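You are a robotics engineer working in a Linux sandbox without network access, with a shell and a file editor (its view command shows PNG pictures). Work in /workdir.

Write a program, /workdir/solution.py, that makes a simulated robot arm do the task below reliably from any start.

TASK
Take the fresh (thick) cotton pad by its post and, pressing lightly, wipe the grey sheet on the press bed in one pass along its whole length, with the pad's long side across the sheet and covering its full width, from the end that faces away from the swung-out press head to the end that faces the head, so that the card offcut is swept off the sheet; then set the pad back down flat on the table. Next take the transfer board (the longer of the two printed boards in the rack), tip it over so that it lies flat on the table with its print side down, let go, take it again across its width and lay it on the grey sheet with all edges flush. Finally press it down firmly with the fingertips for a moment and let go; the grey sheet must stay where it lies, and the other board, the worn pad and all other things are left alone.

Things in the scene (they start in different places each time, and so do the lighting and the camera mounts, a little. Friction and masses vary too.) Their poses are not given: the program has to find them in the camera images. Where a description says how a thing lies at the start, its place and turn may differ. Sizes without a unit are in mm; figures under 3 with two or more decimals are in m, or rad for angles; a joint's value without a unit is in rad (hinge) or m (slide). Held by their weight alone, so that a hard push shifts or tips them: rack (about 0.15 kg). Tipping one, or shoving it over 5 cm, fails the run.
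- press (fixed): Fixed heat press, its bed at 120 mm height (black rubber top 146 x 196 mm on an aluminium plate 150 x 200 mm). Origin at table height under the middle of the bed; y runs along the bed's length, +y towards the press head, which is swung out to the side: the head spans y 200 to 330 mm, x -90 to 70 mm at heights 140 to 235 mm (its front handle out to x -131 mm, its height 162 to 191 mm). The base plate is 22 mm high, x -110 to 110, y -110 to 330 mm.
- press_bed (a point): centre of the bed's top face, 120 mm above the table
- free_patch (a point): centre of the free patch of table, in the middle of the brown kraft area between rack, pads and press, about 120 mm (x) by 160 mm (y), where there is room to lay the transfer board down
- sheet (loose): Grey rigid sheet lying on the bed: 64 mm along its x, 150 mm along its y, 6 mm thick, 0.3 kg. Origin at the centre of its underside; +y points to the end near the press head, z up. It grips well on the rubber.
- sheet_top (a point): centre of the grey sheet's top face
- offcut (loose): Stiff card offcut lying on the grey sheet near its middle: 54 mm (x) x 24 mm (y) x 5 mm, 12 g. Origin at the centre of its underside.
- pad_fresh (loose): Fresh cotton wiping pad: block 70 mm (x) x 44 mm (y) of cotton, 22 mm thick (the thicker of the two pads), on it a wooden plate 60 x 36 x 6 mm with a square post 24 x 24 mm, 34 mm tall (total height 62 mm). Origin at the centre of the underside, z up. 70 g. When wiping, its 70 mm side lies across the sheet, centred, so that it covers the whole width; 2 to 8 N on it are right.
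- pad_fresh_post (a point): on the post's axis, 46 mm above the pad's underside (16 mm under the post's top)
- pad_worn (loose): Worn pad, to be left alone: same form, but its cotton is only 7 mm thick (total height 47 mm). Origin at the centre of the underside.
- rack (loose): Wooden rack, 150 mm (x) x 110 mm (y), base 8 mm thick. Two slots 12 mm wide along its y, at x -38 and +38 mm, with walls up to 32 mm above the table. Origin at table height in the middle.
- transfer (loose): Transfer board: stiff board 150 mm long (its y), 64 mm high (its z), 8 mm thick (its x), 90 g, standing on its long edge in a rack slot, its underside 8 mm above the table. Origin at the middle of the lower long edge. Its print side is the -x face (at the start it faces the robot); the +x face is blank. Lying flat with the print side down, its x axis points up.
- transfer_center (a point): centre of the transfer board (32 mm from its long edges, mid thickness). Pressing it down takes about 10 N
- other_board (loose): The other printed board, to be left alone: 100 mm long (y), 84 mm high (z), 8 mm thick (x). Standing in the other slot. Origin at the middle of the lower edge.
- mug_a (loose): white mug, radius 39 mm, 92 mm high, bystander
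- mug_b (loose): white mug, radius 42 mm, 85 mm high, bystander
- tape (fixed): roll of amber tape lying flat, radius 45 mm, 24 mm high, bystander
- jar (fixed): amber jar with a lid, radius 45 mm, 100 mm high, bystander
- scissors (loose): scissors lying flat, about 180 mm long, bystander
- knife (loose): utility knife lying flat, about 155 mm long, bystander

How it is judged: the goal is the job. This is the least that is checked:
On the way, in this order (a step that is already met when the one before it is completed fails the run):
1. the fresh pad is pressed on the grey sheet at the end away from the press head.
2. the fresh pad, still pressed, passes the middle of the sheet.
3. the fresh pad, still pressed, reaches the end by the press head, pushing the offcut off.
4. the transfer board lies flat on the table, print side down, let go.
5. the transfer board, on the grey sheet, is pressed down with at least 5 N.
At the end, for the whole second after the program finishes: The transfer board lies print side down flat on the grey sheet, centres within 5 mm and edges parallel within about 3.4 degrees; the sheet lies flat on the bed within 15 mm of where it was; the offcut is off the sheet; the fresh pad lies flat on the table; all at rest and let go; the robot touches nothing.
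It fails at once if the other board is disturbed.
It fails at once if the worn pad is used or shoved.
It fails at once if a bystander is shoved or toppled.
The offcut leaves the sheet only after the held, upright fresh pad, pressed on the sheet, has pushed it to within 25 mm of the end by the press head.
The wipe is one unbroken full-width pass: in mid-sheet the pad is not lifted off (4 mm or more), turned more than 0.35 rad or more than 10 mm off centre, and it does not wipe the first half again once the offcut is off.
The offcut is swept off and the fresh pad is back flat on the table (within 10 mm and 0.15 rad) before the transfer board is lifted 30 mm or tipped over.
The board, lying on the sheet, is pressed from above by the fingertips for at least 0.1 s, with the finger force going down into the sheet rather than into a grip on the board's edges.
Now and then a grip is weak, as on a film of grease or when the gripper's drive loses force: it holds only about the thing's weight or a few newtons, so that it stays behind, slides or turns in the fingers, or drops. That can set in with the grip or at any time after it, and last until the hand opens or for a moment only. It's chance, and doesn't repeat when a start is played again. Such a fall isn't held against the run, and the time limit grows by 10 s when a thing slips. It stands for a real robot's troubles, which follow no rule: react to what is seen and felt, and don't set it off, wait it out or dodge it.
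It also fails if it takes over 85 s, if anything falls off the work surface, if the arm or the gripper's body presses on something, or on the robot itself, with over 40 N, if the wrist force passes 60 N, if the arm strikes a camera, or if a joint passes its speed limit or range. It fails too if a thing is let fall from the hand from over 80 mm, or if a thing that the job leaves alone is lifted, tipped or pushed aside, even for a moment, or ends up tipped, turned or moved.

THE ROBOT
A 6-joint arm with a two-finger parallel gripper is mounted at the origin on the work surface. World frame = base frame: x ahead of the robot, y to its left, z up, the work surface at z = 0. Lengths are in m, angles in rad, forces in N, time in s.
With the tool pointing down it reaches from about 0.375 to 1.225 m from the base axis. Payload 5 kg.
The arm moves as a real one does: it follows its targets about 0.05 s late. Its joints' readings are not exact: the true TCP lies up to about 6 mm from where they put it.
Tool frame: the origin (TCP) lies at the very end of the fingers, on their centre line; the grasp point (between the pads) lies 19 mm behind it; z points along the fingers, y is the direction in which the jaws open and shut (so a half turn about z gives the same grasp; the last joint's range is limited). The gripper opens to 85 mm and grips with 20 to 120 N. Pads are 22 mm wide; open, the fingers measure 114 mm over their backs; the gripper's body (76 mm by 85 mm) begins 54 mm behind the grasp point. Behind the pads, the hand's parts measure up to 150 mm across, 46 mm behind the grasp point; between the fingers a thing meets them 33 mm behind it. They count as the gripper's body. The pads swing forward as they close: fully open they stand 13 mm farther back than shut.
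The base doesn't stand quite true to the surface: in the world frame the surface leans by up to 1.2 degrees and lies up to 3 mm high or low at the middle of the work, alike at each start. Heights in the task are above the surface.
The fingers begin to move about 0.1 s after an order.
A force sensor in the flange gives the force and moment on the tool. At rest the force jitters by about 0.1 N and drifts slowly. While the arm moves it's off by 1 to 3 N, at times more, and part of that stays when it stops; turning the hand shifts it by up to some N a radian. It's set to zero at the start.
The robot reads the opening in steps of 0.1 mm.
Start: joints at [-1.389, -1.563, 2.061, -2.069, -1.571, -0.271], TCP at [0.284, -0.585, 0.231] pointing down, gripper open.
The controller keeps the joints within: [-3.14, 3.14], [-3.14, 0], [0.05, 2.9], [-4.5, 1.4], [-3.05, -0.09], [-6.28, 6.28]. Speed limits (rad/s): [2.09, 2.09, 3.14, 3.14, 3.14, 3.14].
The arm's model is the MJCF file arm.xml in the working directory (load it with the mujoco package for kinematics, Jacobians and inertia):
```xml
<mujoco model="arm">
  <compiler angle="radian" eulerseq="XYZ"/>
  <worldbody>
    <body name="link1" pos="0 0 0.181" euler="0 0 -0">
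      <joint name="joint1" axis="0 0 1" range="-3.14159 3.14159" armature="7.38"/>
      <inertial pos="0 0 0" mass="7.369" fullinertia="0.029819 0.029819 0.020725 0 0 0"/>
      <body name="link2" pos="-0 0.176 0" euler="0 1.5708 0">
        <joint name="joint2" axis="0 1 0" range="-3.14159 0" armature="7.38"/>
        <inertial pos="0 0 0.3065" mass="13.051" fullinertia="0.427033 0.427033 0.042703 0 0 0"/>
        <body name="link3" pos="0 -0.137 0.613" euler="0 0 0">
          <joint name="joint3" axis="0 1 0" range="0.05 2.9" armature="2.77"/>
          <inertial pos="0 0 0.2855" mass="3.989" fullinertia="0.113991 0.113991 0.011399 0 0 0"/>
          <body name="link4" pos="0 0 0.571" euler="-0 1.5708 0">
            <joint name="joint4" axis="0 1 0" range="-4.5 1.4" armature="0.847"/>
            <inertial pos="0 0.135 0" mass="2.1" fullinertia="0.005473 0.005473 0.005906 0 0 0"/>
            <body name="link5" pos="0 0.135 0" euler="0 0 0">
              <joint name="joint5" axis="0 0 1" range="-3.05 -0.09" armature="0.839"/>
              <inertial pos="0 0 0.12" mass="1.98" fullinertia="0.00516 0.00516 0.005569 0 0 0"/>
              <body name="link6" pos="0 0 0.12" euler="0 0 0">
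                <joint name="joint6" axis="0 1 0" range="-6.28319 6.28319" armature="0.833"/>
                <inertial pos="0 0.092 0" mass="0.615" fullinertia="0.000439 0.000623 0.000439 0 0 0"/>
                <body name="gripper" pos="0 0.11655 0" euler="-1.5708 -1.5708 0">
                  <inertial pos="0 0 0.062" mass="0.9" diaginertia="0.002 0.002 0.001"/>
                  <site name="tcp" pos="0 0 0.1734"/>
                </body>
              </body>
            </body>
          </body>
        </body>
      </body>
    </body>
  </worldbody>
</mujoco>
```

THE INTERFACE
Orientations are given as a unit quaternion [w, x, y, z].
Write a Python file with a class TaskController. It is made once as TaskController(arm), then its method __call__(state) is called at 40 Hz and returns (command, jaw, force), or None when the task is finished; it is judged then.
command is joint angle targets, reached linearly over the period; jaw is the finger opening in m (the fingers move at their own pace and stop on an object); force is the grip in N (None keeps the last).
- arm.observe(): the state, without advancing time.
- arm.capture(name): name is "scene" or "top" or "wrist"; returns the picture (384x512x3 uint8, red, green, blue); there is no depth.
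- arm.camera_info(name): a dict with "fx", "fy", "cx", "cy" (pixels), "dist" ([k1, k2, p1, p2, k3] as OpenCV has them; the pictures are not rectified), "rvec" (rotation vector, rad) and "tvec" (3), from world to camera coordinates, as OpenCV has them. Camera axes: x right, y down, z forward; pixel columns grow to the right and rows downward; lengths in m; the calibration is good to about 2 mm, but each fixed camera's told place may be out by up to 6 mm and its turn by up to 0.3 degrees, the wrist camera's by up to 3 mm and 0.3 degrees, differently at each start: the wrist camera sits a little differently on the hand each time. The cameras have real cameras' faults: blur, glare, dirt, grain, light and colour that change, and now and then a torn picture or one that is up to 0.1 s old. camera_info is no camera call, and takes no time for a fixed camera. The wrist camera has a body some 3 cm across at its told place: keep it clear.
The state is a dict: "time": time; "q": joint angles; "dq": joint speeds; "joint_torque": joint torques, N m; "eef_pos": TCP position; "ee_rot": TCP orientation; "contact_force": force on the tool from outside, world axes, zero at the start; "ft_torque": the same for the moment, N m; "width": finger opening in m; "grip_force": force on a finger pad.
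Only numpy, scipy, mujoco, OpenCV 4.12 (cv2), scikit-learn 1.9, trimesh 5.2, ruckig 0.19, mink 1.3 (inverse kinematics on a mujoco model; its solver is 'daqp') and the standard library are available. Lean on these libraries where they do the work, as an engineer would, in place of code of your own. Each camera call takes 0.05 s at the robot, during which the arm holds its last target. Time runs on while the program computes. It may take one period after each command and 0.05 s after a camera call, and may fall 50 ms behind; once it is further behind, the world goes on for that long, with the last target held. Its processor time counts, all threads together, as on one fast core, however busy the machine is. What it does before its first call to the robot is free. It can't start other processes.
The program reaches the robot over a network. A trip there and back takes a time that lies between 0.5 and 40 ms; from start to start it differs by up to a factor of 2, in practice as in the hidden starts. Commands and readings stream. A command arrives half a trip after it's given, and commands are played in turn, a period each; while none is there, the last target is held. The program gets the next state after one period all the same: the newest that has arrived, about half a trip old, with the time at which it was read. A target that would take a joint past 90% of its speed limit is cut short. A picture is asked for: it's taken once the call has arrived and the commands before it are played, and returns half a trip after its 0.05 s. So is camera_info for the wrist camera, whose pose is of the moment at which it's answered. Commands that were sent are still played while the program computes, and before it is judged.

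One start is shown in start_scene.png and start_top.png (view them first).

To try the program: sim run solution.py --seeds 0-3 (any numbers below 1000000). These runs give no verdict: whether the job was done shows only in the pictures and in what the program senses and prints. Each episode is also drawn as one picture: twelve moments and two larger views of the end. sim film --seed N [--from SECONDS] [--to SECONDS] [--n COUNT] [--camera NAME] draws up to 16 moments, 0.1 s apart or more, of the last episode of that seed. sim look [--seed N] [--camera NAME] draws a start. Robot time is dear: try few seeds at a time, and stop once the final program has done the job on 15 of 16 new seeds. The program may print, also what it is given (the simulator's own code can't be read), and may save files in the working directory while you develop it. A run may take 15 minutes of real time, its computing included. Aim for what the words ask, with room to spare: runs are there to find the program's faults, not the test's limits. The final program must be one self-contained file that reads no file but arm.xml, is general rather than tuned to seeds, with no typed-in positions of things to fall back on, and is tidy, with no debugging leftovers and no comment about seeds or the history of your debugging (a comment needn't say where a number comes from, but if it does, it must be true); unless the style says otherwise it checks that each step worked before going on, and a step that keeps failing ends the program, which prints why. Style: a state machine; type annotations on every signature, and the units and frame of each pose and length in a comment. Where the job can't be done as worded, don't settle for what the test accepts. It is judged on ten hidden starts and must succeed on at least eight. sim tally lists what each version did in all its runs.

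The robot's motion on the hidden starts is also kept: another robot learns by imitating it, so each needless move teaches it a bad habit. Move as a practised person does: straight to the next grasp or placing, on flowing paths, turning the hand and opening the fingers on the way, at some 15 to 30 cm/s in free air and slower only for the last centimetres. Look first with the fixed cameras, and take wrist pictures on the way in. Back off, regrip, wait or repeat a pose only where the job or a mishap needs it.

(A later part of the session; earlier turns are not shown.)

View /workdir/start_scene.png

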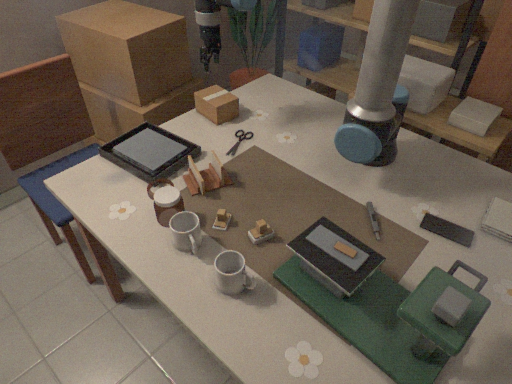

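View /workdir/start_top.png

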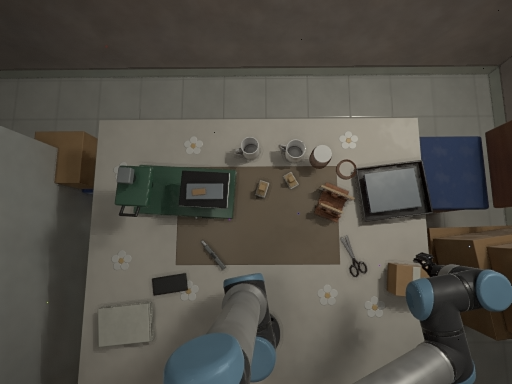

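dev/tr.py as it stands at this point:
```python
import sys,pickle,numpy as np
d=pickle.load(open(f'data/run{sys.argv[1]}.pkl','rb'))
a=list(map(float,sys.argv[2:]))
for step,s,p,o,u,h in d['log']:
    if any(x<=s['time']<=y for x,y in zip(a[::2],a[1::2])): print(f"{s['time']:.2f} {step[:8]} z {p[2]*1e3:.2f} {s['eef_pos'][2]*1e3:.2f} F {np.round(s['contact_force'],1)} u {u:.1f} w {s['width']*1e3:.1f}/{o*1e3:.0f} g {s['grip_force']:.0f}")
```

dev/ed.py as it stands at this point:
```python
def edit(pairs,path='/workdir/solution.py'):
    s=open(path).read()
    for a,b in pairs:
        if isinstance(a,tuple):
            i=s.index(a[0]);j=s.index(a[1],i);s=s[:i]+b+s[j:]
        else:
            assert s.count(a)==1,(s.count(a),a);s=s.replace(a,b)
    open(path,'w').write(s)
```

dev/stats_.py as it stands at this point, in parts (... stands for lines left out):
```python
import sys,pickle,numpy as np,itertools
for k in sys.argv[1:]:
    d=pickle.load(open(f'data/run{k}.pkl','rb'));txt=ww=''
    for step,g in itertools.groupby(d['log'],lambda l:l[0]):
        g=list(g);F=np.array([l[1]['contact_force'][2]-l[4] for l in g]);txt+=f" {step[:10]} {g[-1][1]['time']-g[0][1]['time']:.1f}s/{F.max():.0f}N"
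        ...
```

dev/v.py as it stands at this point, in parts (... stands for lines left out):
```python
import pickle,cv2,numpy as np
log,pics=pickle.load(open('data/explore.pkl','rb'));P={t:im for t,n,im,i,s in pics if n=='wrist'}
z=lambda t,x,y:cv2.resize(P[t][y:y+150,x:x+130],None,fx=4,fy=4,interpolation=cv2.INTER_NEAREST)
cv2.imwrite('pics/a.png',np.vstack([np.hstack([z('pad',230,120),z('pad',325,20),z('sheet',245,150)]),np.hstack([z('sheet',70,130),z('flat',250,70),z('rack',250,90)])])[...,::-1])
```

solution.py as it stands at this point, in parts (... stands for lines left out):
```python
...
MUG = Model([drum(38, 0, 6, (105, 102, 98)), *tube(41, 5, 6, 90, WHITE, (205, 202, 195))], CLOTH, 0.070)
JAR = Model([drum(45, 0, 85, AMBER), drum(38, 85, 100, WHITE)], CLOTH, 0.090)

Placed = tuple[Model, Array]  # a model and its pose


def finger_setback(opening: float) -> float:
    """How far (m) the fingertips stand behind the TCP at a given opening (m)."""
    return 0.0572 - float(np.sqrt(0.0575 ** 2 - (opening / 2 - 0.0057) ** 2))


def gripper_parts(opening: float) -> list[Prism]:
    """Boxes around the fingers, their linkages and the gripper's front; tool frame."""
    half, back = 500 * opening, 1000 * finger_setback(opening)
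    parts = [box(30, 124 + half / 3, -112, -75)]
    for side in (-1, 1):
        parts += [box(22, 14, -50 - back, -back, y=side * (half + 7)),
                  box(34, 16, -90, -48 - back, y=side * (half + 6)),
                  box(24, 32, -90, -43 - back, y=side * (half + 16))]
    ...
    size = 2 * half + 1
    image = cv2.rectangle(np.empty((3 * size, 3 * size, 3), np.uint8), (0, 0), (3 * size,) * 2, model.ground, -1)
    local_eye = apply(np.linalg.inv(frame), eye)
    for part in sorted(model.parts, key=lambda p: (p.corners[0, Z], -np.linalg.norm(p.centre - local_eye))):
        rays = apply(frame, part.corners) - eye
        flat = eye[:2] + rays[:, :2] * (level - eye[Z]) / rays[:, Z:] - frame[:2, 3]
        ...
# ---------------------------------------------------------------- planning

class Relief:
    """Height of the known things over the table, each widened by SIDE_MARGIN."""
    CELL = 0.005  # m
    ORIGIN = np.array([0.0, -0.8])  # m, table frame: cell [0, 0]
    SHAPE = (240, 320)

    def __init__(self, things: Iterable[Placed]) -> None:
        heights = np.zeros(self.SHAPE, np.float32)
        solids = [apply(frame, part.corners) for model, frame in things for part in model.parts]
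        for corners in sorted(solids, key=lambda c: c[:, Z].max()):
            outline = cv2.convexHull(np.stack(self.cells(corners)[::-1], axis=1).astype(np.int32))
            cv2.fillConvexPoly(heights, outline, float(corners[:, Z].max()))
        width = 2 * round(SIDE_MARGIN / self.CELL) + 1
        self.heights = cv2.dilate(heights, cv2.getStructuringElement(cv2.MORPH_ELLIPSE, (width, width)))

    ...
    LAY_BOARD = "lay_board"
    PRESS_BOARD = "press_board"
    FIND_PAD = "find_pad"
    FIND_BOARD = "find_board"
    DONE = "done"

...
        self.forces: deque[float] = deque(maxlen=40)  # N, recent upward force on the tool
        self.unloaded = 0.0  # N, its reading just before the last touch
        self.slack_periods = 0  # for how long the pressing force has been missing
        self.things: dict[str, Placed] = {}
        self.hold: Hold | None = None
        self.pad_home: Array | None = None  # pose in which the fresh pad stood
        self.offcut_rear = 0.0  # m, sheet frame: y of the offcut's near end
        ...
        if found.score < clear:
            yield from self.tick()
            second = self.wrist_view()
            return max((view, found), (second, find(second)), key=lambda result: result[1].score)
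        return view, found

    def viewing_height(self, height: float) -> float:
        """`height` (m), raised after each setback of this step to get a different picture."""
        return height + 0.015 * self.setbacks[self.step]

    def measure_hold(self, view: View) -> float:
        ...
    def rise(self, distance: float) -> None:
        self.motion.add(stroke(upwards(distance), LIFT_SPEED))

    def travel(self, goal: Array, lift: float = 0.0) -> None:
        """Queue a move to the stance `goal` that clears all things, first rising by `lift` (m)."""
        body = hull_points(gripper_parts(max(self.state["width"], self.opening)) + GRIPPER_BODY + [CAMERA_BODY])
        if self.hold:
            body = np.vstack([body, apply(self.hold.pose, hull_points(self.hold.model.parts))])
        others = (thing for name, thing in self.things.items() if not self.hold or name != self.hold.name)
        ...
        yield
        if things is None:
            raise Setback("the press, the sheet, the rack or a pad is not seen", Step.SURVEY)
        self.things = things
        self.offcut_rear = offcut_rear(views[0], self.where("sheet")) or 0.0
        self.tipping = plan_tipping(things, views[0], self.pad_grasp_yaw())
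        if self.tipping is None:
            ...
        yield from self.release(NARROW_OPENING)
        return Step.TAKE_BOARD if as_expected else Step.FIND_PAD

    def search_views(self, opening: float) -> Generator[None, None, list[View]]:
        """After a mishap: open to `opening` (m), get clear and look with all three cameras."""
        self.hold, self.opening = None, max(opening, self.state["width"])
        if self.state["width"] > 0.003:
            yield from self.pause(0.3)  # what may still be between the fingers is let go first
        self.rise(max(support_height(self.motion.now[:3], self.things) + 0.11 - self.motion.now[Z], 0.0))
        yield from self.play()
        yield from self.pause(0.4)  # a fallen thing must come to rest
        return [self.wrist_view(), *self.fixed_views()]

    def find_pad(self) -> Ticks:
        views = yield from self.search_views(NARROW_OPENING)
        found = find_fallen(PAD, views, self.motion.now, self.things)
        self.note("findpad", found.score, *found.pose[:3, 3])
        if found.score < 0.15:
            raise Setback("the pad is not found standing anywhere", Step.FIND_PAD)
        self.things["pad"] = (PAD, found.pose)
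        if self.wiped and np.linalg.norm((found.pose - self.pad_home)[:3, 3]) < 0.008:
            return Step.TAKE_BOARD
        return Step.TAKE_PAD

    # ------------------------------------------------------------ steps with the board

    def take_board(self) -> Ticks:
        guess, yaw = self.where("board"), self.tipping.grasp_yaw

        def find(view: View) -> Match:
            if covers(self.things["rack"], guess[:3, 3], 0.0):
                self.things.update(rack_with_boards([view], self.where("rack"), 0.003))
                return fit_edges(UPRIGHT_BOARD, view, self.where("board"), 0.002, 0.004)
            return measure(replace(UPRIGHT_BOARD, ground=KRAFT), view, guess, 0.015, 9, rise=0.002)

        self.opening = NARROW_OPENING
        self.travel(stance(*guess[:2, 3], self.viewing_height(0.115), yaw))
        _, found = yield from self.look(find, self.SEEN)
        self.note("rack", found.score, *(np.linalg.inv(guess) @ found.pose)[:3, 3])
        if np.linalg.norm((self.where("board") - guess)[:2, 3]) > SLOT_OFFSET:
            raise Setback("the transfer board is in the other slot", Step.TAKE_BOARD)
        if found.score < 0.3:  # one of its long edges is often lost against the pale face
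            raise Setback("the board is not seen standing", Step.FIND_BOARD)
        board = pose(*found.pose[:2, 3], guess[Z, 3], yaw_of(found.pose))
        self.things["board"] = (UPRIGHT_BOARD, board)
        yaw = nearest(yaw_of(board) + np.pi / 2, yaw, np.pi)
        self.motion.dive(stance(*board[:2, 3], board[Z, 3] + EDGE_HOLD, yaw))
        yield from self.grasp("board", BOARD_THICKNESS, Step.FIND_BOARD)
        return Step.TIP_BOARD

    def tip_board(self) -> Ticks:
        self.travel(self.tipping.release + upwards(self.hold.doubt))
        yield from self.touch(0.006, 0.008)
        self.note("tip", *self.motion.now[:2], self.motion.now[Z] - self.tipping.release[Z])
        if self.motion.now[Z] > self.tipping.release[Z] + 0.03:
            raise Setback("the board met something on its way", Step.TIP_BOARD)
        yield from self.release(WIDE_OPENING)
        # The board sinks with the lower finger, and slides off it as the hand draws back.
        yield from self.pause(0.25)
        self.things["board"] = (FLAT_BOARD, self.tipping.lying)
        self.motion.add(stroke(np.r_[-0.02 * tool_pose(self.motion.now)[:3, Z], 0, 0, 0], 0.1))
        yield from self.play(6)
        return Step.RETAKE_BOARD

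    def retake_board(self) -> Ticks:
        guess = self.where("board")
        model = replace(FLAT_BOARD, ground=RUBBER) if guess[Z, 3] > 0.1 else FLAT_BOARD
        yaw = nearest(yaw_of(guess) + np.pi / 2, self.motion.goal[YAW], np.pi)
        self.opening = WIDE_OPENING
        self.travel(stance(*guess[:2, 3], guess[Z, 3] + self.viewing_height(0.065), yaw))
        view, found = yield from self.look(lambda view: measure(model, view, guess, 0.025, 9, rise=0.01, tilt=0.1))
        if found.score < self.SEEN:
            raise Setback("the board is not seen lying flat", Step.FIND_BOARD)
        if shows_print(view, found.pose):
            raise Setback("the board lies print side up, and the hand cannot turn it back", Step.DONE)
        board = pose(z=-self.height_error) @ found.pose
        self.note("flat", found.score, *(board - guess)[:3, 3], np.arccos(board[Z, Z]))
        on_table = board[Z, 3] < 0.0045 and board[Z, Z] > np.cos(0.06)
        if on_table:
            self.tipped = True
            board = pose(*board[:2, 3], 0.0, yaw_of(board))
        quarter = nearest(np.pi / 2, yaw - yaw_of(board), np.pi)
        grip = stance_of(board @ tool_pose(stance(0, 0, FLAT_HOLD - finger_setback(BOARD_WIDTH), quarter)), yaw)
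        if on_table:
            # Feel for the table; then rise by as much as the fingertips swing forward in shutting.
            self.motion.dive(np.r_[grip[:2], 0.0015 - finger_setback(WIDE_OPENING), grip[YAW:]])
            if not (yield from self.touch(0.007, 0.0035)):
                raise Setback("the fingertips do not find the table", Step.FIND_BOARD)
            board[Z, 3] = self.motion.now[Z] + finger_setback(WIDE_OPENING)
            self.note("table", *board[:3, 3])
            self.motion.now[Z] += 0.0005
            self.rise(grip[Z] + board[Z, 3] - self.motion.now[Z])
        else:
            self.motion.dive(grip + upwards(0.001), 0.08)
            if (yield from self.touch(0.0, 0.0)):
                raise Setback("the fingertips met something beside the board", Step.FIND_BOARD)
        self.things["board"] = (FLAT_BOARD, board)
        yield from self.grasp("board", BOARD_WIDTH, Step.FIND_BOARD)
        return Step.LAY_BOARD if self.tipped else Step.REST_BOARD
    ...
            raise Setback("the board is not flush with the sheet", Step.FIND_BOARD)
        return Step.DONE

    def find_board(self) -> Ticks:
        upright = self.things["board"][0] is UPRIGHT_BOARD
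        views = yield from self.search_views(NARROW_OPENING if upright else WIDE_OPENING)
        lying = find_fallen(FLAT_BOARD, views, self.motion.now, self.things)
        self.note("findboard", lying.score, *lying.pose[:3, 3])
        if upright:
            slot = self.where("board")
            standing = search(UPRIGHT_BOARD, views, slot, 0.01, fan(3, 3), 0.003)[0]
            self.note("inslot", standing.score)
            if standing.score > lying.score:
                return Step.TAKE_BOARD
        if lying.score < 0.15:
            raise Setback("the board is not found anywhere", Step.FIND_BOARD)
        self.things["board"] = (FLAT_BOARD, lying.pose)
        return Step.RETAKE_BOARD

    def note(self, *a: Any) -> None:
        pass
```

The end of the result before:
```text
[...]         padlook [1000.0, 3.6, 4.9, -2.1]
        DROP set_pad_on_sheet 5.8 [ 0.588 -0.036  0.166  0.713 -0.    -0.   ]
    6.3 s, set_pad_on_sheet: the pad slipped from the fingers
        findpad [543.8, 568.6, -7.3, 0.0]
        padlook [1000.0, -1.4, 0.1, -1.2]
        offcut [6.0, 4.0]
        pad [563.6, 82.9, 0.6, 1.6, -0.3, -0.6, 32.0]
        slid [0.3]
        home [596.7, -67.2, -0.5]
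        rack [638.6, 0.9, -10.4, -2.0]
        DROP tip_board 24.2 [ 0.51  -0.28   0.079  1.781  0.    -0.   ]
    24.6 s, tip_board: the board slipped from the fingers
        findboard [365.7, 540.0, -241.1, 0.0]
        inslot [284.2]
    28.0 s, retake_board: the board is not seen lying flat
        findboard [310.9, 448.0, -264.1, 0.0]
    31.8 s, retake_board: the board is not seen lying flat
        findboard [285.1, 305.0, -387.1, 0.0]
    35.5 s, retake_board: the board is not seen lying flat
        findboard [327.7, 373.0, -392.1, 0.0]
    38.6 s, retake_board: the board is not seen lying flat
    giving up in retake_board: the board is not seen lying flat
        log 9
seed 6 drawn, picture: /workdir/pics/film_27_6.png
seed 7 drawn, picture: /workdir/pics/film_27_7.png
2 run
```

```bash
cd /workdir; cat > dev/pick.py <<'E'
import sys,pickle,cv2,numpy as np
W=[]
for a in sys.argv[1:]:
    k,t0,t1=a.split(':');d=pickle.load(open(f'data/run{k}.pkl','rb'))
    for idx,(step,t,n,im,lens,T,valid,i) in enumerate(d['pics']):
        if not float(t0)<=t<=float(t1):continue
        im=im.copy();txt=f'{k}/{idx} {step[:10]} {t:.1f}'
        for j,_,uv,sc in d['fits']:
            if j==i: cv2.polylines(im,[np.round(uv[len(uv)//2:]*16).astype('i4')],True,(255,0,0),1,cv2.LINE_AA,4);txt+=f' {sc:.2f}'
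        cv2.putText(im,txt[:48],(5,20),0,.6,(255,255,0),2);W.append(im)
W+= [W[0]*0]*(-len(W)%3)
cv2.imwrite('pics/a.png',np.vstack([np.hstack(W[i:i+3]) for i in range(0,len(W),3)])[...,::-1])
E
python dev/pick.py 8:6:11.5 9:24:28; python dev/stats_.py 9; python dev/tr.py 9 6.2 12 | awk 'NR%8==0' | cut -c1-50
```

View /workdir/pics/a.png

```text
9  survey 0.0s/-0N take_pad 4.0s/9N set_pad_on 1.4s/2N find_pad 1.0s/2N take_pad 3.4s/8N set_pad_on 4.0s/2N wipe 2.3s/7N return_pad 3.0s/11N take_board 3.5s/2N tip_board 0.9s/2N find_board 0.8s/1N retake_boa 2.6s/1N find_board 1.3s/2N retake_boa 2.5s/1N find_board 1.2s/1N retake_boa 2.4s/2N find_board 1.1s/1N retake_boa 2.0s/1N 
    wipe 2.2..6.0 [2.2 4.2 3.8 4.4 4.1 4.4 5.1 5.  4.8 4.7 5.1 5.4 4.8 5.1 4.7 4.5 5.7] min grip 0
6.38 set_pad_ z 183.00 183.59 F [-2.6  2.1 -0.1] u
6.58 find_pad z 184.16 183.74 F [-2.   1.5  0.1] u
6.78 find_pad z 206.50 191.19 F [-2.2  0.4 -1.4] u
6.97 find_pad z 228.84 220.49 F [-2.6  1.   2. ] u
7.17 find_pad z 230.00 231.15 F [-1.8  1.4  0.4] u
7.38 find_pad z 230.00 230.73 F [-2.   1.4  0.3] u
8.22 take_pad z 230.00 230.72 F [-1.8  1.4  0.3] u
8.43 take_pad z 230.00 230.70 F [-2.2  2.1 -0.2] u
8.62 take_pad z 230.00 230.60 F [-1.3  2.   0.6] u
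8.82 take_pad z 228.86 230.42 F [-0.3  1.4 -0.2] u
9.03 take_pad z 204.62 222.81 F [0.1 0.7 1.4] u 0.
9.22 take_pad z 165.02 187.08 F [ 0.5  0.1 -0.7] u
9.43 take_pad z 125.71 147.06 F [-0.1 -1.4 -0.2] u
9.62 take_pad z 105.48 111.88 F [-0.3 -0.7 -1. ] u
9.82 take_pad z 104.98 104.65 F [ 0.1 -1.3  0.4] u
10.12 take_pad z 93.17 103.36 F [ 0.4 -1.   1. ] u
10.32 take_pad z 56.44 78.02 F [-0.2 -0.8 -0.1] u 
10.52 take_pad z 33.09 41.65 F [ 0.1 -1.2 -1. ] u 
10.72 take_pad z 32.00 31.60 F [ 0.2 -1.1  0.4] u 
10.92 set_pad_ z 32.02 32.02 F [ 0.7 -0.9  0.6] u 
11.12 set_pad_ z 44.57 33.68 F [ 0.3 -0.6 -2.4] u 
11.32 set_pad_ z 82.58 60.20 F [ 0.5 -1.7 -1.2] u 
11.52 set_pad_ z 122.52 100.55 F [-0.3 -1.1 -1.3] 
11.72 set_pad_ z 162.45 140.51 F [-0.5 -1.8 -0.5] 
11.92 set_pad_ z 202.38 180.45 F [ 0.7 -1.2 -0.2]
```

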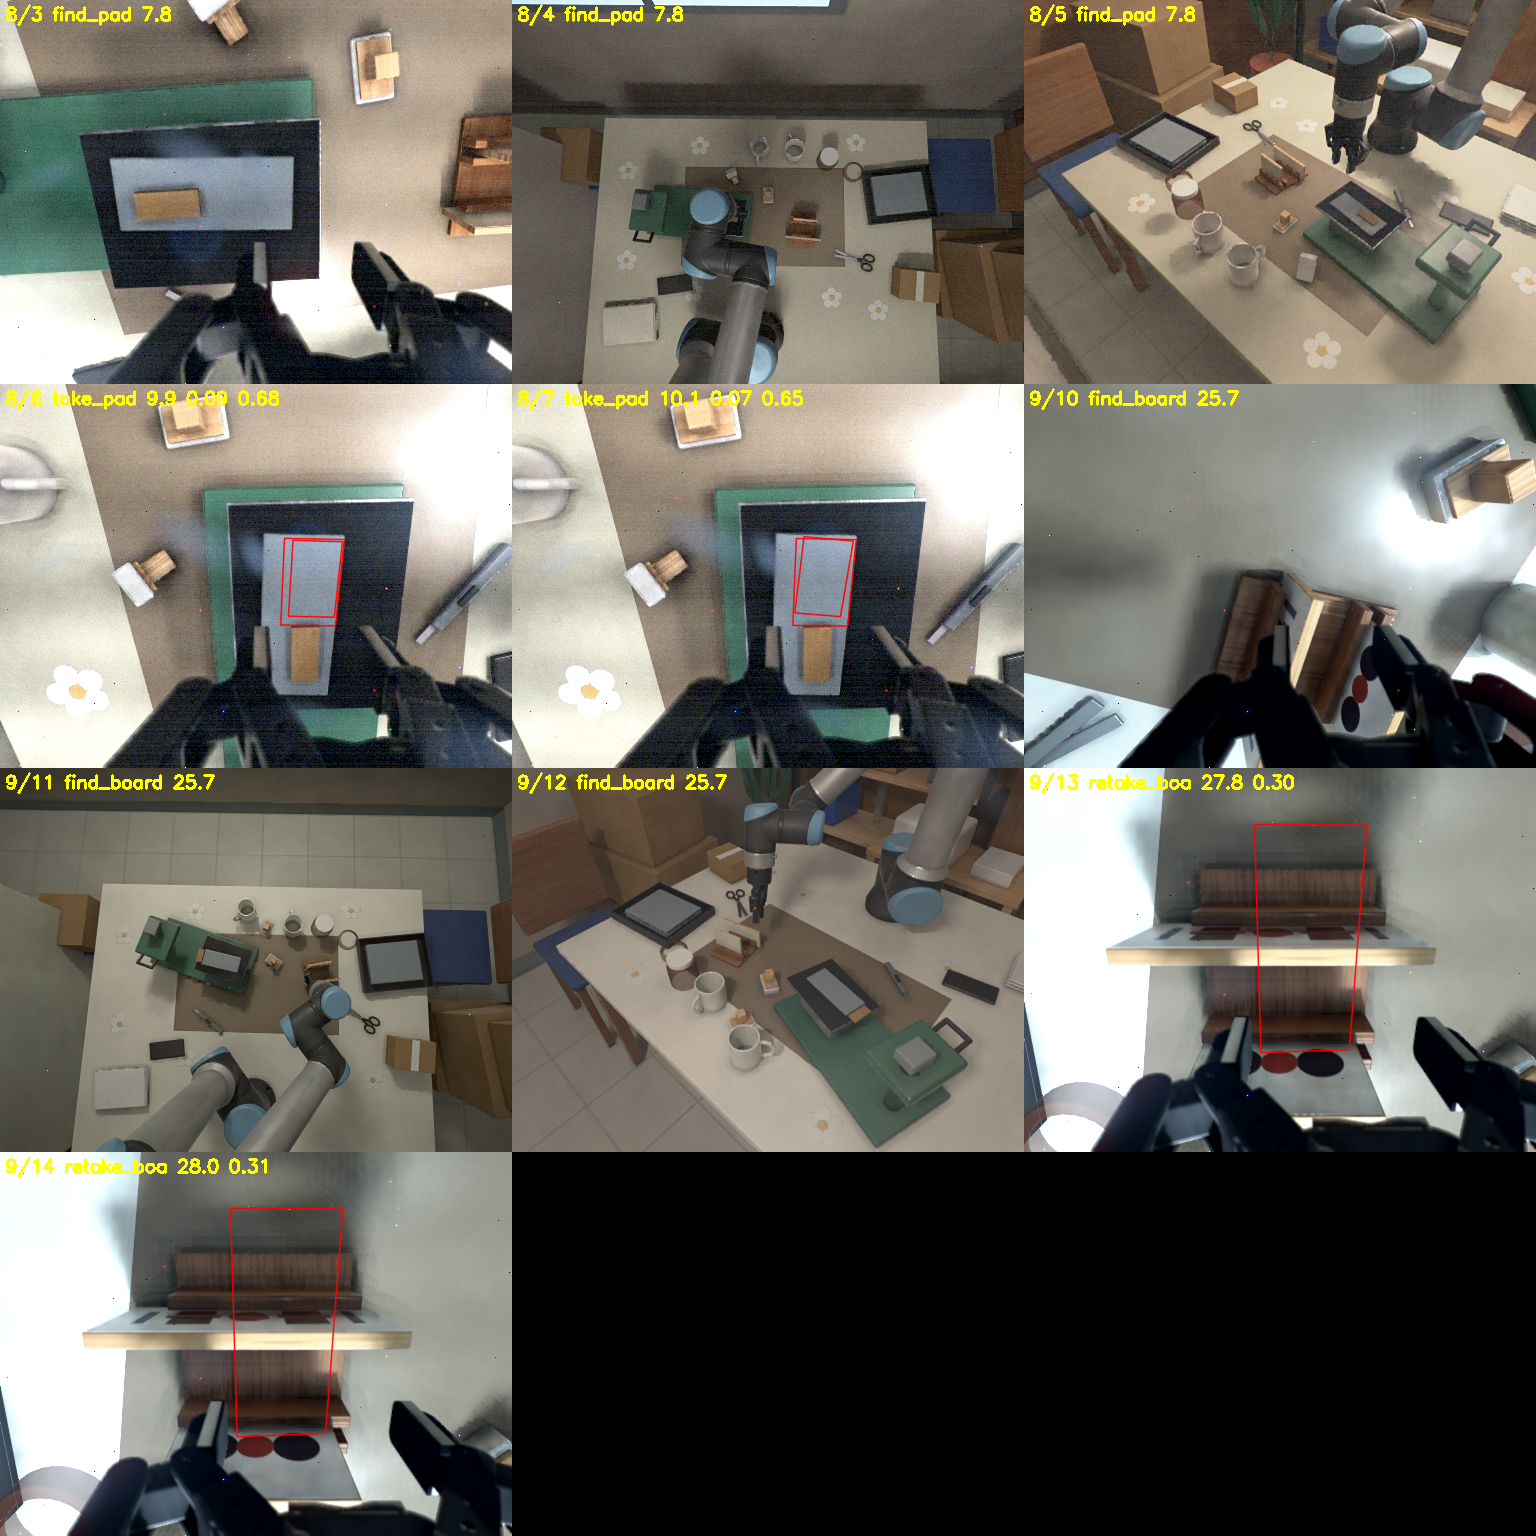

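```bash
cd /workdir; ls data | tr '\n' ' '; wc -l solution.py; sed -n '395,500p' solution.py
```

```bash
cd /workdir; python - <<'E'
import pickle,cv2,numpy as np
d=pickle.load(open('data/run8.pkl','rb'));P=d['pics']
z=lambda i,x,y,s:cv2.resize(P[i][3][y:y+s,x:x+s],(400,400),interpolation=cv2.INTER_CUBIC)
cv2.imwrite('pics/a.png',np.hstack([z(6,95,140,100),z(4,200,155,40),z(5,260,245,45)])[...,::-1])
E
```

View /workdir/pics/a.png

```text
cap0.pkl cap1.pkl cap10.pkl cap11.pkl cap12.pkl cap13.pkl cap14.pkl cap15.pkl cap2.pkl cap3.pkl cap4.pkl cap5.pkl cap6.pkl cap7.pkl cap8.pkl cap9.pkl explore.pkl run0.pkl run1.pkl run2.pkl run3.pkl run4.pkl run5.pkl run6.pkl run7.pkl run8.pkl run9.pkl 1274 solution.py
        samples = cv2.remap(shade, probes[usable], None, cv2.INTER_LINEAR)
        slope = samples[:, 2:] - samples[:, :-2]  # `across` points inwards
        rows, centres = np.arange(len(slope)), offsets[2:-2]
        peak = (slope[:, 1:-1] * np.exp(-0.5 * (centres / reach) ** 2)).argmax(axis=1)
        before, top, after = (slope[rows, peak + k] for k in range(3))
        miss = centres[peak] + 0.5 * np.clip((after - before) / (4 * top - 2 * (before + after) + 1e-6), -1, 1)
        strength = np.clip(top / 0.04, 0, 1) ** 2
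        arms = points - frame[:3, 3]
        moves = [np.eye(3)[k] if k < 3 else np.cross(np.eye(3)[k - 3], arms) for k in range(6)]
        jacobian = np.stack([((view.project(points + 1e-4 * move) - pixels) * across).sum(axis=1)[usable] / 1e-4
                             for move in moves], axis=1)
        step = np.zeros(6)
        for _ in range(6):
            weight = strength / (1 + ((miss - jacobian @ step) / (0.3 * reach)) ** 2)
            step = np.linalg.solve(jacobian.T * weight @ jacobian + prior, jacobian.T * weight @ miss - prior @ total)
        total += step
        frame = nudged(guess, total)
        score = float(np.mean((abs(miss - jacobian @ step) < 1.0) & (top > 0.012)))
    return Match(score, frame)


def measure(model: Model, view: View, guess: Array, reach: float, turn: float,
            rise: float = 0.004, tilt: float = 0.004) -> Match:
    """Pose from one wrist view, sought within `reach` (m) and `turn` (degrees) of `guess`."""
    found = search(model, [view], guess, reach, fan(turn, 3), 0.002)[0]
    return fit_edges(model, view, found.pose, rise, tilt)


def measure_thing(model: Model, view: View, guess: Array, reach: float, turn: float,
                  rise: float = 0.004, tilt: float = 0.004) -> Match:
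    """As `measure`, but a pad whose wood is washed out is measured by its cotton."""
    if model is not PAD:
        return measure(model, view, guess, reach, turn, rise, tilt)
    image, valid = view.rectify(guess @ pose(z=PAD.level), (12, 7), 0.002)
    washed_out = np.sum((image.min(axis=2) > 215) * valid) > 0.5 * valid.sum()
    found = Match(0.0, guess) if washed_out else measure(PAD, view, guess, reach, turn, rise, tilt)
    if found.score < 0.8:
        return best([found, measure(BLEACHED_PAD, view, guess, reach, turn, 0.001, 0.004)])
    return found


def patches(mask: Array) -> Array:
    """A 1 mm grid's mask without its specks and thin lines."""
    return cv2.morphologyEx(mask.astype(np.uint8), cv2.MORPH_OPEN, np.ones((9, 9), np.uint8))


def offcut_rear(view: View, sheet: Array) -> float | None:
    """Least y (m, sheet frame) of the orange offcut, or None if it is not seen on the sheet."""
    image, valid = view.rectify(sheet @ pose(z=0.009), (27, 68), 0.001)
    if valid.sum() < 1000:
        return None
    warmth = cv2.medianBlur(log_colour(image)[..., 1].copy(), 5)
    plain = np.percentile(warmth[valid > 0], 35)
    card = patches((warmth - plain > max(0.3, (np.percentile(warmth[valid > 0], 96) - plain) / 2)) & (valid > 0))
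    return (np.flatnonzero(card.any(axis=0))[0] - 68) / 1000 if card.sum() > 200 else None


def shows_print(view: View, board: Array) -> bool:
    """Whether the upper face of the board lying at pose `board` bears the red of the print."""
    image, valid = view.rectify(board @ pose(z=BOARD_THICKNESS), (27, 68), 0.001)
    redness = cv2.medianBlur(tones(image, 0.15) @ np.float32([1, -1, 0]), 5)
    return bool(patches((redness > np.median(redness) + 0.4) & (valid > 0)).sum() > 100)


def covers(thing: Placed, point: Array, margin: float) -> bool:
    """Whether a table-frame point lies over the thing's footprint, grown by `margin` (m)."""
    model, frame = thing
    local = apply(np.linalg.inv(frame), point)
    return any(np.all(part.normals[2:] @ local < part.offsets[2:] + margin) for part in model.parts)


def support_height(point: Array, things: dict[str, Placed]) -> float:
    """Height (m) of the table, the press's base, its bed or the sheet, whichever is at `point`."""
    press = things["press"][1]
    levels = ((SHEET_TOP, things["sheet"]), (BED_TOP, (replace(PRESS, parts=PRESS.parts[1:2]), press)),
              (BASE_TOP, things["press"]))
    return next((height for height, thing in levels if covers(thing, point, 0.0)), 0.0)


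def pad_candidates(views: Sequence[View], taken: Iterable[Placed]) -> list[Match]:
    """Pad-like things on the table and off the `taken` things, best first."""
    rough = [match for ground in (KRAFT, CLOTH) for match in
             search(replace(PAD, ground=ground), views, pose(*WORK_CENTRE), WORK_REACH, fan(80, 20), 0.005, 4)]
    taken, pads = list(taken), []
    for match in sorted(rough, key=lambda m: -m.score):
        if not any(covers(thing, match.pose[:3, 3], 0.01) for thing in taken):
            pads.append(match)
            taken.append((PAD, match.pose))
    return pads


def find_fallen(model: Model, views: Sequence[View], near: Array, things: dict[str, Placed]) -> Match:
    """Best place of a thing lying on the table or the press around the table-frame point `near`."""
    matches = [Match(0.0, pose(*near[:2]))]
    for level, ground in ((0.0, KRAFT), (0.0, CLOTH), (BASE_TOP, GREEN), (SHEET_TOP, RUBBER)):
        lookalike = replace(model, ground=ground)
        for rough in search(lookalike, views, pose(*near[:2], level), 0.16, fan(84, 12), 0.005, 3):
            spot = rough.pose[:3, 3]
            height = support_height(spot, things)
            if abs(height - level) < 0.025 and not covers(things["worn pad"], spot, 0.005):
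                matches += search(lookalike, views, pose(*spot[:2], height, yaw_of(rough.pose)), 0.012, fan(6, 6), 0.003)
    return best(matches)


def triangulate_pad(views: Sequence[View], guess: Array) -> tuple[Match, float]:
    """The pad in the top view, and the height (m) that the two views give its underside."""
```

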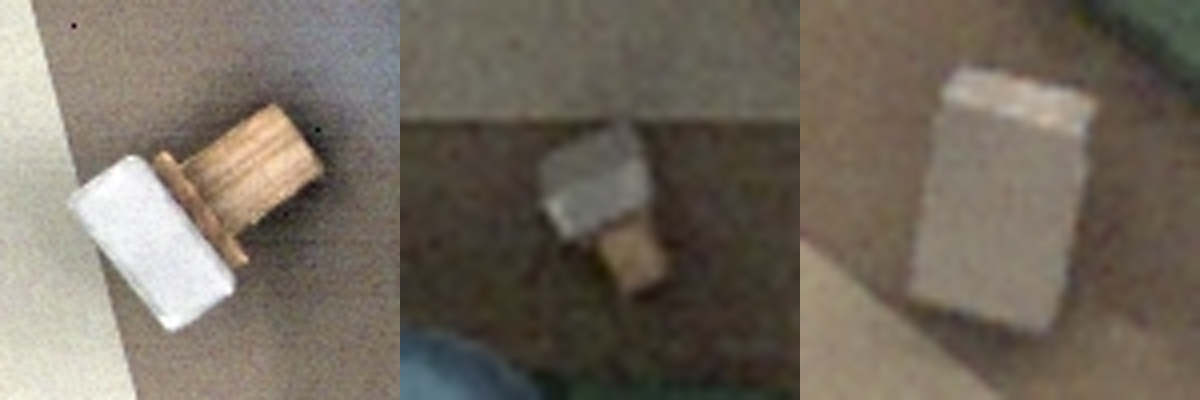

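```bash
cd /workdir; cat > dev/e6.py <<'E'
from ed import edit
edit([
('''Placed = tuple[Model, Array]  # a model and its pose
''','''Placed = tuple[Model, Array]  # a model and its pose


def resting(model: Model, rotation: Rotation) -> Array:
    """Pose of the model so turned, over the origin, with its lowest corner at z = 0."""
    corners = rotation.apply(np.vstack([part.corners for part in model.parts]))
    return rigid(rotation, [0, 0, -corners[:, Z].min()])


# A toppled pad lies on an end or a side of its cotton, its post level or leaning on the table.
TOPPLED_PAD = replace(PAD, level=0.0)
TOPPLED_POSES = [resting(PAD, Rotation.from_euler(axis, degrees, degrees=True))
                 for axis, degrees in (("y", 120), ("y", 90), ("x", 104), ("x", 90))]
'''),
('''    for part in sorted(model.parts, key=lambda p: (p.corners[0, Z], -np.linalg.norm(p.centre - local_eye))):''',
'''    order = np.sign(local_eye[Z] - 0.025)  # far parts are painted first
    for part in sorted(model.parts, key=lambda p: (order * p.corners[0, Z], -np.linalg.norm(p.centre - local_eye))):'''),
('''    if found.score < 0.8:
        return best([found, measure(BLEACHED_PAD, view, guess, reach, turn, 0.001, 0.004)])
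    return found
''','''    if found.score < 0.8:
        cotton = measure(BLEACHED_PAD, view, guess, reach, turn, 0.001, 0.004)
        if washed_out or cotton.score > 0.8:
            return cotton
    return found
'''),
(('def find_fallen','def triangulate_pad'),'''def find_fallen(model: Model, rests: Sequence[Array], turns: Array, views: Sequence[View],
                earlier: Sequence[View], near: Array, things: dict[str, Placed]) -> Match:
    """Best place of a thing in one of the poses `rests`, on the table or the press around the
    table-frame point `near`. What already looked like it in the `earlier` views counts less."""
    matches = [Match(0.0, pose(*near[:2]))]
    for level, ground in ((0.0, KRAFT), (BASE_TOP, GREEN), (SHEET_TOP, RUBBER)):
        lookalike = replace(model, ground=ground)
        rough = [match for rest in rests
                 for match in search(lookalike, views, pose(*near[:2], level) @ rest, 0.2, turns, 0.006, 4)
                 if abs(support_height(match.pose[:3, 3], things) - level) < 0.025
                 and not covers(things["worn pad"], match.pose[:3, 3], 0.01)]
        for match in sorted(rough, key=lambda m: -m.score)[:6]:
            guess = pose(z=support_height(match.pose[:3, 3], things) - level) @ match.pose
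            found = search(lookalike, views, guess, 0.012, fan(8, 8), 0.003)[0]
            found.score -= 0.7 * max(search(lookalike, earlier, found.pose, 0.009, [0.0], 0.003)[0].score, 0.0)
            matches.append(found)
    return best(matches)


'''),
('''    """Height of the known things over the table, each widened by SIDE_MARGIN."""''','''    """Height of the known things over the table, each widened by `margin` (m)."""'''),
('def __init__(self, things: Iterable[Placed]) -> None:\n        heights','def __init__(self, things: Iterable[Placed], margin: float = SIDE_MARGIN) -> None:\n        heights'),
('width = 2 * round(SIDE_MARGIN / self.CELL) + 1','width = 2 * round(margin / self.CELL) + 1'),
('    FIND_BOARD =','    RIGHT_PAD = "right_pad"\n    FIND_BOARD ='),
('''        self.things: dict[str, Placed] = {}
''','''        self.misses = 0  # wrist looks in a row that found nothing
        self.things: dict[str, Placed] = {}
        self.surveyed: list[View] = []  # top and scene views of the undisturbed table
'''),
('''            return max((view, found), (second, find(second)), key=lambda result: result[1].score)
        return view, found
''','''            view, found = max((view, found), (second, find(second)), key=lambda result: result[1].score)
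        self.misses = self.misses + 1 if found.score < 0.3 else 0
        return view, found
'''),
('''raised after each setback of this step to get a different picture."""
        return height + 0.015 * self.setbacks[self.step]''','''raised after each fruitless look to get a different picture."""
        return height + 0.015 * min(self.misses, 3)'''),
('''    def travel(self, goal''','''    def hand_points(self) -> Array:
        """Points around the hand (m, tool frame)."""
        return hull_points(gripper_parts(max(self.state["width"], self.opening)) + GRIPPER_BODY + [CAMERA_BODY])

    def reachable(self, hand: Array, name: str) -> bool:
        """Whether the arm can take the stance `hand` with no thing but `name` in its way."""
        relief = Relief((thing for other, thing in self.things.items() if other != name), 0.005)
        lowest = relief.floor(hand[None], self.hand_points())[0] - TOP_MARGIN
        return bool(lowest < hand[Z] + 0.002 and elbow_span(hand[None])[0] > 0.255)

    def travel(self, goal'''),
('''        body = hull_points(gripper_parts(max(self.state["width"], self.opening)) + GRIPPER_BODY + [CAMERA_BODY])
        if self.hold''','''        body = self.hand_points()
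        if self.hold'''),
('        self.things = things\n','        self.things, self.surveyed = things, views\n'),
(('    def search_views','    # ------------------------------------------------------------ steps with the board'),'''    def search_views(self, opening: float) -> Generator[None, None, list[View]]:
        """After a mishap: open to `opening` (m), get clear and look with all three cameras."""
        self.hold, self.opening = None, max(opening, self.state["width"])
        if self.state["width"] > 0.003:
            yield from self.pause(0.3)  # what may still be between the fingers is let go first
        height = support_height(self.motion.now[:3], self.things) + 0.11 + 0.06 * self.setbacks[self.step]
        self.rise(max(height - self.motion.now[Z], 0.0))
        yield from self.play()
        yield from self.pause(0.3)  # a fallen thing must come to rest
        return [self.wrist_view(), *self.fixed_views()]

    def find_pad(self) -> Ticks:
        views = yield from self.search_views(NARROW_OPENING)
        last = self.where("pad")
        found = Match(0.0, last)
        if self.things["pad"][0] is PAD:  # it may just have stayed behind
            found = measure_thing(PAD, views[0], pose(*last[:3, 3], yaw_of(last)), 0.02, 9, rise=0.002)
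        self.note("stayed", found.score)
        if found.score >= self.CLEAR:
            self.things["pad"] = (PAD, pose(*found.pose[:2, 3], last[Z, 3], yaw_of(found.pose)))
        else:
            scene = (views, self.surveyed, self.motion.now, self.things)
            standing = best([find_fallen(PAD, [pose()], fan(80, 20), *scene),
                             search(PAD, views, self.pad_home or last, 0.03, fan(80, 20), 0.003)[0]])
            toppled = find_fallen(TOPPLED_PAD, TOPPLED_POSES, fan(170, 20), *scene)
            self.note("standing", standing.score, *standing.pose[:3, 3])
            self.note("toppled", toppled.score, *toppled.pose[:3, 3], toppled.pose[Z, Z])
            if max(standing.score, toppled.score) < 0.15:
                raise Setback("the pad is not found anywhere", Step.FIND_PAD)
            if toppled.score > standing.score:
                self.things["pad"] = (TOPPLED_PAD, toppled.pose)
                return Step.RIGHT_PAD
            self.things["pad"] = (PAD, standing.pose)
        if self.wiped and np.linalg.norm((self.where("pad") - self.pad_home)[:3, 3]) < 0.006:
            return Step.TAKE_BOARD
        return Step.TAKE_PAD

    def toppled_grasps(self) -> list[Array]:
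        """Reachable stances on the toppled pad's post, the hand leaning away from the cotton."""
        pad = self.where("pad")
        post, heading = apply(pad, [0, 0, 0.047]), np.arctan2(pad[Y, Z], pad[X, Z])
        hands = [np.array([*post, nearest(heading + np.pi * (side < 0), self.motion.now[YAW]), side * lean, 0.0])
                 for lean in (0.65, 0.45) for side in (1, -1)]
        for hand in hands:
            hand[:3] += 0.006 * tool_pose(hand)[:3, Z]
        return [hand for hand in hands if self.reachable(hand, "pad")]

    def right_pad(self) -> Ticks:
        """Take the toppled pad's post with the hand leaning one way, and set the pad down on the
        free patch with the hand leaning the other way, so that it sinks onto its cotton."""
        guess = self.where("pad")
        level = support_height(guess[:3, 3], self.things)
        heading = np.arctan2(guess[Y, Z], guess[X, Z])
        rests = [pose(*guess[:2, 3], level, heading - np.arctan2(rest[Y, Z], rest[X, Z])) @ rest for rest in TOPPLED_POSES]
        self.travel(stance(*guess[:2, 3], level + 0.115, nearest(heading, self.motion.now[YAW], np.pi)))
        _, found = yield from self.look(
            lambda view: best(search(TOPPLED_PAD, [view], rest, 0.025, fan(16, 4), 0.002)[0] for rest in rests), 0.3)
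        self.note("lying", found.score, *found.pose[:3, 3], found.pose[Z, Z])
        if found.score < 0.25:
            raise Setback("the toppled pad is not seen", Step.FIND_PAD)
        self.things["pad"] = (TOPPLED_PAD, found.pose)
        grasps = self.toppled_grasps()
        if not grasps:
            raise Setback("the toppled pad lies where the hand does not fit", Step.DONE)
        approach = np.r_[0.045 * tool_pose(grasps[0])[:3, Z], 0, 0, 0]
        self.travel(grasps[0] - approach)
        self.motion.add(stroke(approach, 0.08), max(len(self.motion.ahead) - 4, 0))
        yield from self.grasp("pad", POST_WIDTH, Step.FIND_PAD)

        spot, lean = self.tipping.lying[:2, 3], -0.72 * np.sign(grasps[0][PITCH])
        hands = [np.array([*spot, 0.0, grasps[0][YAW] + turn, lean, 0.0]) for turn in sorted(fan(165, 15), key=abs)]
        lowest = apply(tool_pose(hands[0]) @ self.hold.pose, hull_points(PAD.parts))[:, Z].min()
        places = [hand + upwards(-lowest) for hand in hands if abs(hand[YAW]) < 5.0]
        place = next((hand for hand in places if self.reachable(hand, "pad")), None)
        if place is None:
            raise Setback("there is no room to stand the pad up", Step.DONE)
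        self.travel(place + upwards(0.005), lift=0.03)
        yield from self.touch(0.02, 0.008)
        yield from self.release(NARROW_OPENING)
        yield from self.pause(0.3)
        self.motion.add(stroke(np.r_[-0.04 * tool_pose(place)[:3, Z], 0, 0, 0], 0.15))
        pad = self.where("pad")
        across = tool_pose(place)[:3, Y] @ pad[:3, :3]  # the pad's axis along the jaws keeps its heading
        yaw = place[YAW] + (np.pi / 2 if abs(across[X]) > 0.7 else 0.0)
        self.things["pad"] = (PAD, pose(*pad[:2, 3], 0.0, yaw))
        return Step.TAKE_PAD

'''),
('search(PAD, views, self.pad_home or last, 0.03','search(PAD, views, last if self.pad_home is None else self.pad_home, 0.03'),
('''            if covers(self.things["rack"], guess[:3, 3], 0.0):
                self.things.update(rack_with_boards([view], self.where("rack"), 0.003))
                return fit_edges(UPRIGHT_BOARD, view, self.where("board"), 0.002, 0.004)
            return measure(replace(UPRIGHT_BOARD, ground=KRAFT), view, guess, 0.015, 9, rise=0.002)
''','''            self.things.update(rack_with_boards([view], self.where("rack"), 0.003))
            return fit_edges(UPRIGHT_BOARD, view, self.where("board"), 0.002, 0.004)
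'''),
('''        view, found = yield from self.look(lambda view: measure(model, view, guess, 0.025, 9, rise=0.01, tilt=0.1))
        if found.score < self.SEEN:
''','''        view, found = yield from self.look(lambda view: measure_lying(model, view, guess))
        is_sheet = np.linalg.norm((found.pose - self.where("sheet"))[:3, 3] - [0, 0, self.height_error - 0.002]) < 0.005
        if found.score < self.SEEN or is_sheet:
'''),
('def patches(','''def measure_lying(model: Model, view: View, guess: Array) -> Match:
    """Pose of a board that lies flat near the pose `guess` or, failing that, propped up on something."""
    found = measure(model, view, guess, 0.025, 9, rise=0.01, tilt=0.1)
    for lean in ([0.2, 0, 0], [-0.2, 0, 0], [0, 0.35, 0], [0, -0.35, 0], [0, 0, 0]):
        for drop in (0.0, 0.02) if guess[Z, 3] > 0.01 else (0.0, -0.015):
            if found.score < 0.85:
                propped = pose(z=-drop) @ guess @ resting(model, Rotation.from_rotvec(lean))
                found = best([found, measure(model, view, propped, 0.03, 12, rise=0.02, tilt=0.3)])
    return found


def patches('''),
('''            self.motion.dive(grip + upwards(0.001), 0.08)
            if (yield from self.touch(0.0, 0.0)):
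                raise Setback("the fingertips met something beside the board", Step.FIND_BOARD)
''','''            shifted = [grip + np.r_[shift * board[:3, Y], 0, 0, 0] for shift in (0, 0.02, -0.02, 0.04, -0.04)]
            grip = next((hand for hand in shifted if self.reachable(hand + upwards(0.004), "board")), None)
            if grip is None:
                raise Setback("the board lies where the hand does not fit", Step.DONE)
            self.travel(grip + np.r_[-0.02 * tool_pose(grip)[:3, Z], 0, 0, 0])
            self.motion.add(stroke(grip + upwards(0.004) - self.motion.goal, 0.08), max(len(self.motion.ahead) - 4, 0))
            if (yield from self.touch(0.0035, 0.005)):
                self.rise(finger_setback(WIDE_OPENING) - finger_setback(BOARD_WIDTH) + 0.001)
'''),
(('    def find_board','    def note'),'''    def find_board(self) -> Ticks:
        model, last = self.things["board"]
        views = yield from self.search_views(NARROW_OPENING if model is UPRIGHT_BOARD else WIDE_OPENING)
        if model is UPRIGHT_BOARD:  # it may just have stayed behind
            emptied = replace(FULL_RACK, parts=[*RACK.parts, FULL_RACK.parts[-1]])
            full, empty = (search(rack, views, self.where("rack"), 0.012, fan(3, 3), 0.003)[0].score
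                           for rack in (FULL_RACK, emptied))
            self.note("inslot", full, empty)
            if full > empty:
                return Step.TAKE_BOARD
        else:
            found = measure(FLAT_BOARD, views[0], last, 0.025, 9)
            self.note("stayed", found.score)
            if found.score >= self.CLEAR:
                self.things["board"] = (FLAT_BOARD, pose(*found.pose[:2, 3], last[Z, 3], yaw_of(found.pose)))
                return Step.RETAKE_BOARD
        found = find_fallen(FLAT_BOARD, [pose()], fan(84, 12), views, self.surveyed, self.motion.now, self.things)
        self.note("findboard", found.score, *found.pose[:3, 3])
        if found.score < 0.15:
            raise Setback("the board is not found anywhere", Step.FIND_BOARD)
        self.things["board"] = (FLAT_BOARD, found.pose)
        return Step.RETAKE_BOARD

'''),
])
E
(cd dev; python e6.py); cat > dev/t6.py <<'E'
import sys,pickle,time;sys.path.insert(0,'.');sys.path.insert(0,'dev')
from solution import *
def V(d,i):
    step,t,n,im,lens,T,valid,_=d['pics'][i];v=View(im,lens,T)
    if valid is not None:v.valid=valid.astype('f4')
    return v
f=lambda m:(round(m.score,2),m.pose[:3,3].round(3),round(m.pose[2,2],2))
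for k,i in ((8,3),(9,3),(7,3)):
    d=pickle.load(open(f'data/run{k}.pkl','rb'));E=[V(d,0),V(d,1)];th=survey(E);W=[V(d,i+j) for j in range(3)];near=W[0].eye
    near=[l[2] for l in d['log'] if l[1]['time']>=d['pics'][i][1]][0]
    t=time.process_time();a=find_fallen(PAD,[pose()],fan(80,20),W,E,near,th);t1=time.process_time();b=find_fallen(TOPPLED_PAD,TOPPLED_POSES,fan(170,20),W,E,near,th)
    print(k,f(a),f(b),round(t1-t,2),round(time.process_time()-t1,2),'board',f(find_fallen(FLAT_BOARD,[pose()],fan(84,12),W,E,near,th)), 'home',f(measure_thing(PAD,W[0],d['home'],.02,9,rise=.002)))
    if k==8:
        g=b.pose;h=np.arctan2(g[1,2],g[0,2])
        print([f(search(TOPPLED_PAD,[V(d,6)],pose(*g[:2,3],0,h-np.arctan2(r[1,2],r[0,2]))@r,.025,fan(16,4),.002)[0]) for r in TOPPLED_POSES])
d=pickle.load(open('data/run9.pkl','rb'));E=[V(d,0),V(d,1)];th=survey(E);W=[V(d,10+j) for j in range(3)]
em=replace(FULL_RACK,parts=[*RACK.parts,FULL_RACK.parts[-1]])
print([search(r,W,d['things']['rack'],.012,fan(3,3),.003)[0].score for r in(FULL_RACK,em)],f(find_fallen(FLAT_BOARD,[pose()],fan(84,12),W,E,np.array([.51,-.28]),th)))
E
OMP_NUM_THREADS=1 python dev/t6.py
```

```text
8 (0.1, array([0.516, 0.132, 0.126]), np.float64(1.0)) (0.54, array([0.699, 0.153, 0.041]), np.float64(-0.5)) 0.26 1.55 board (0.15, array([0.447, 0.024, 0.   ]), np.float64(1.0)) home (0.22, array([ 0.678, -0.006,  0.   ]), np.float64(1.0))
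[(0.82, array([0.699, 0.153, 0.041]), np.float64(-0.5)), (0.48, array([0.683, 0.145, 0.035]), np.float64(0.0)), (0.42, array([0.701, 0.153, 0.027]), np.float64(-0.24)), (0.39, array([0.699, 0.143, 0.022]), np.float64(0.0))]
9 (0.51, array([ 0.567, -0.005,  0.   ]), np.float64(1.0)) (0.21, array([0.579, 0.091, 0.167]), np.float64(-0.5)) 0.25 1.48 board (0.08, array([0.435, 0.262, 0.   ]), np.float64(1.0)) home (0.04, array([ 0.594, -0.057, -0.   ]), np.float64(1.0))
7 (0.07, array([0.63 , 0.242, 0.   ]), np.float64(1.0)) (0.14, array([0.405, 0.179, 0.049]), np.float64(-0.24)) 0.24 1.64 board (0.09, array([0.624, 0.248, 0.   ]), np.float64(1.0)) home (0.99, array([ 0.566,  0.085, -0.   ]), np.float64(1.0))
[0.31027117371559143, 0.269231915473938] (0.11, array([ 0.669, -0.094,  0.   ]), np.float64(1.0))
```

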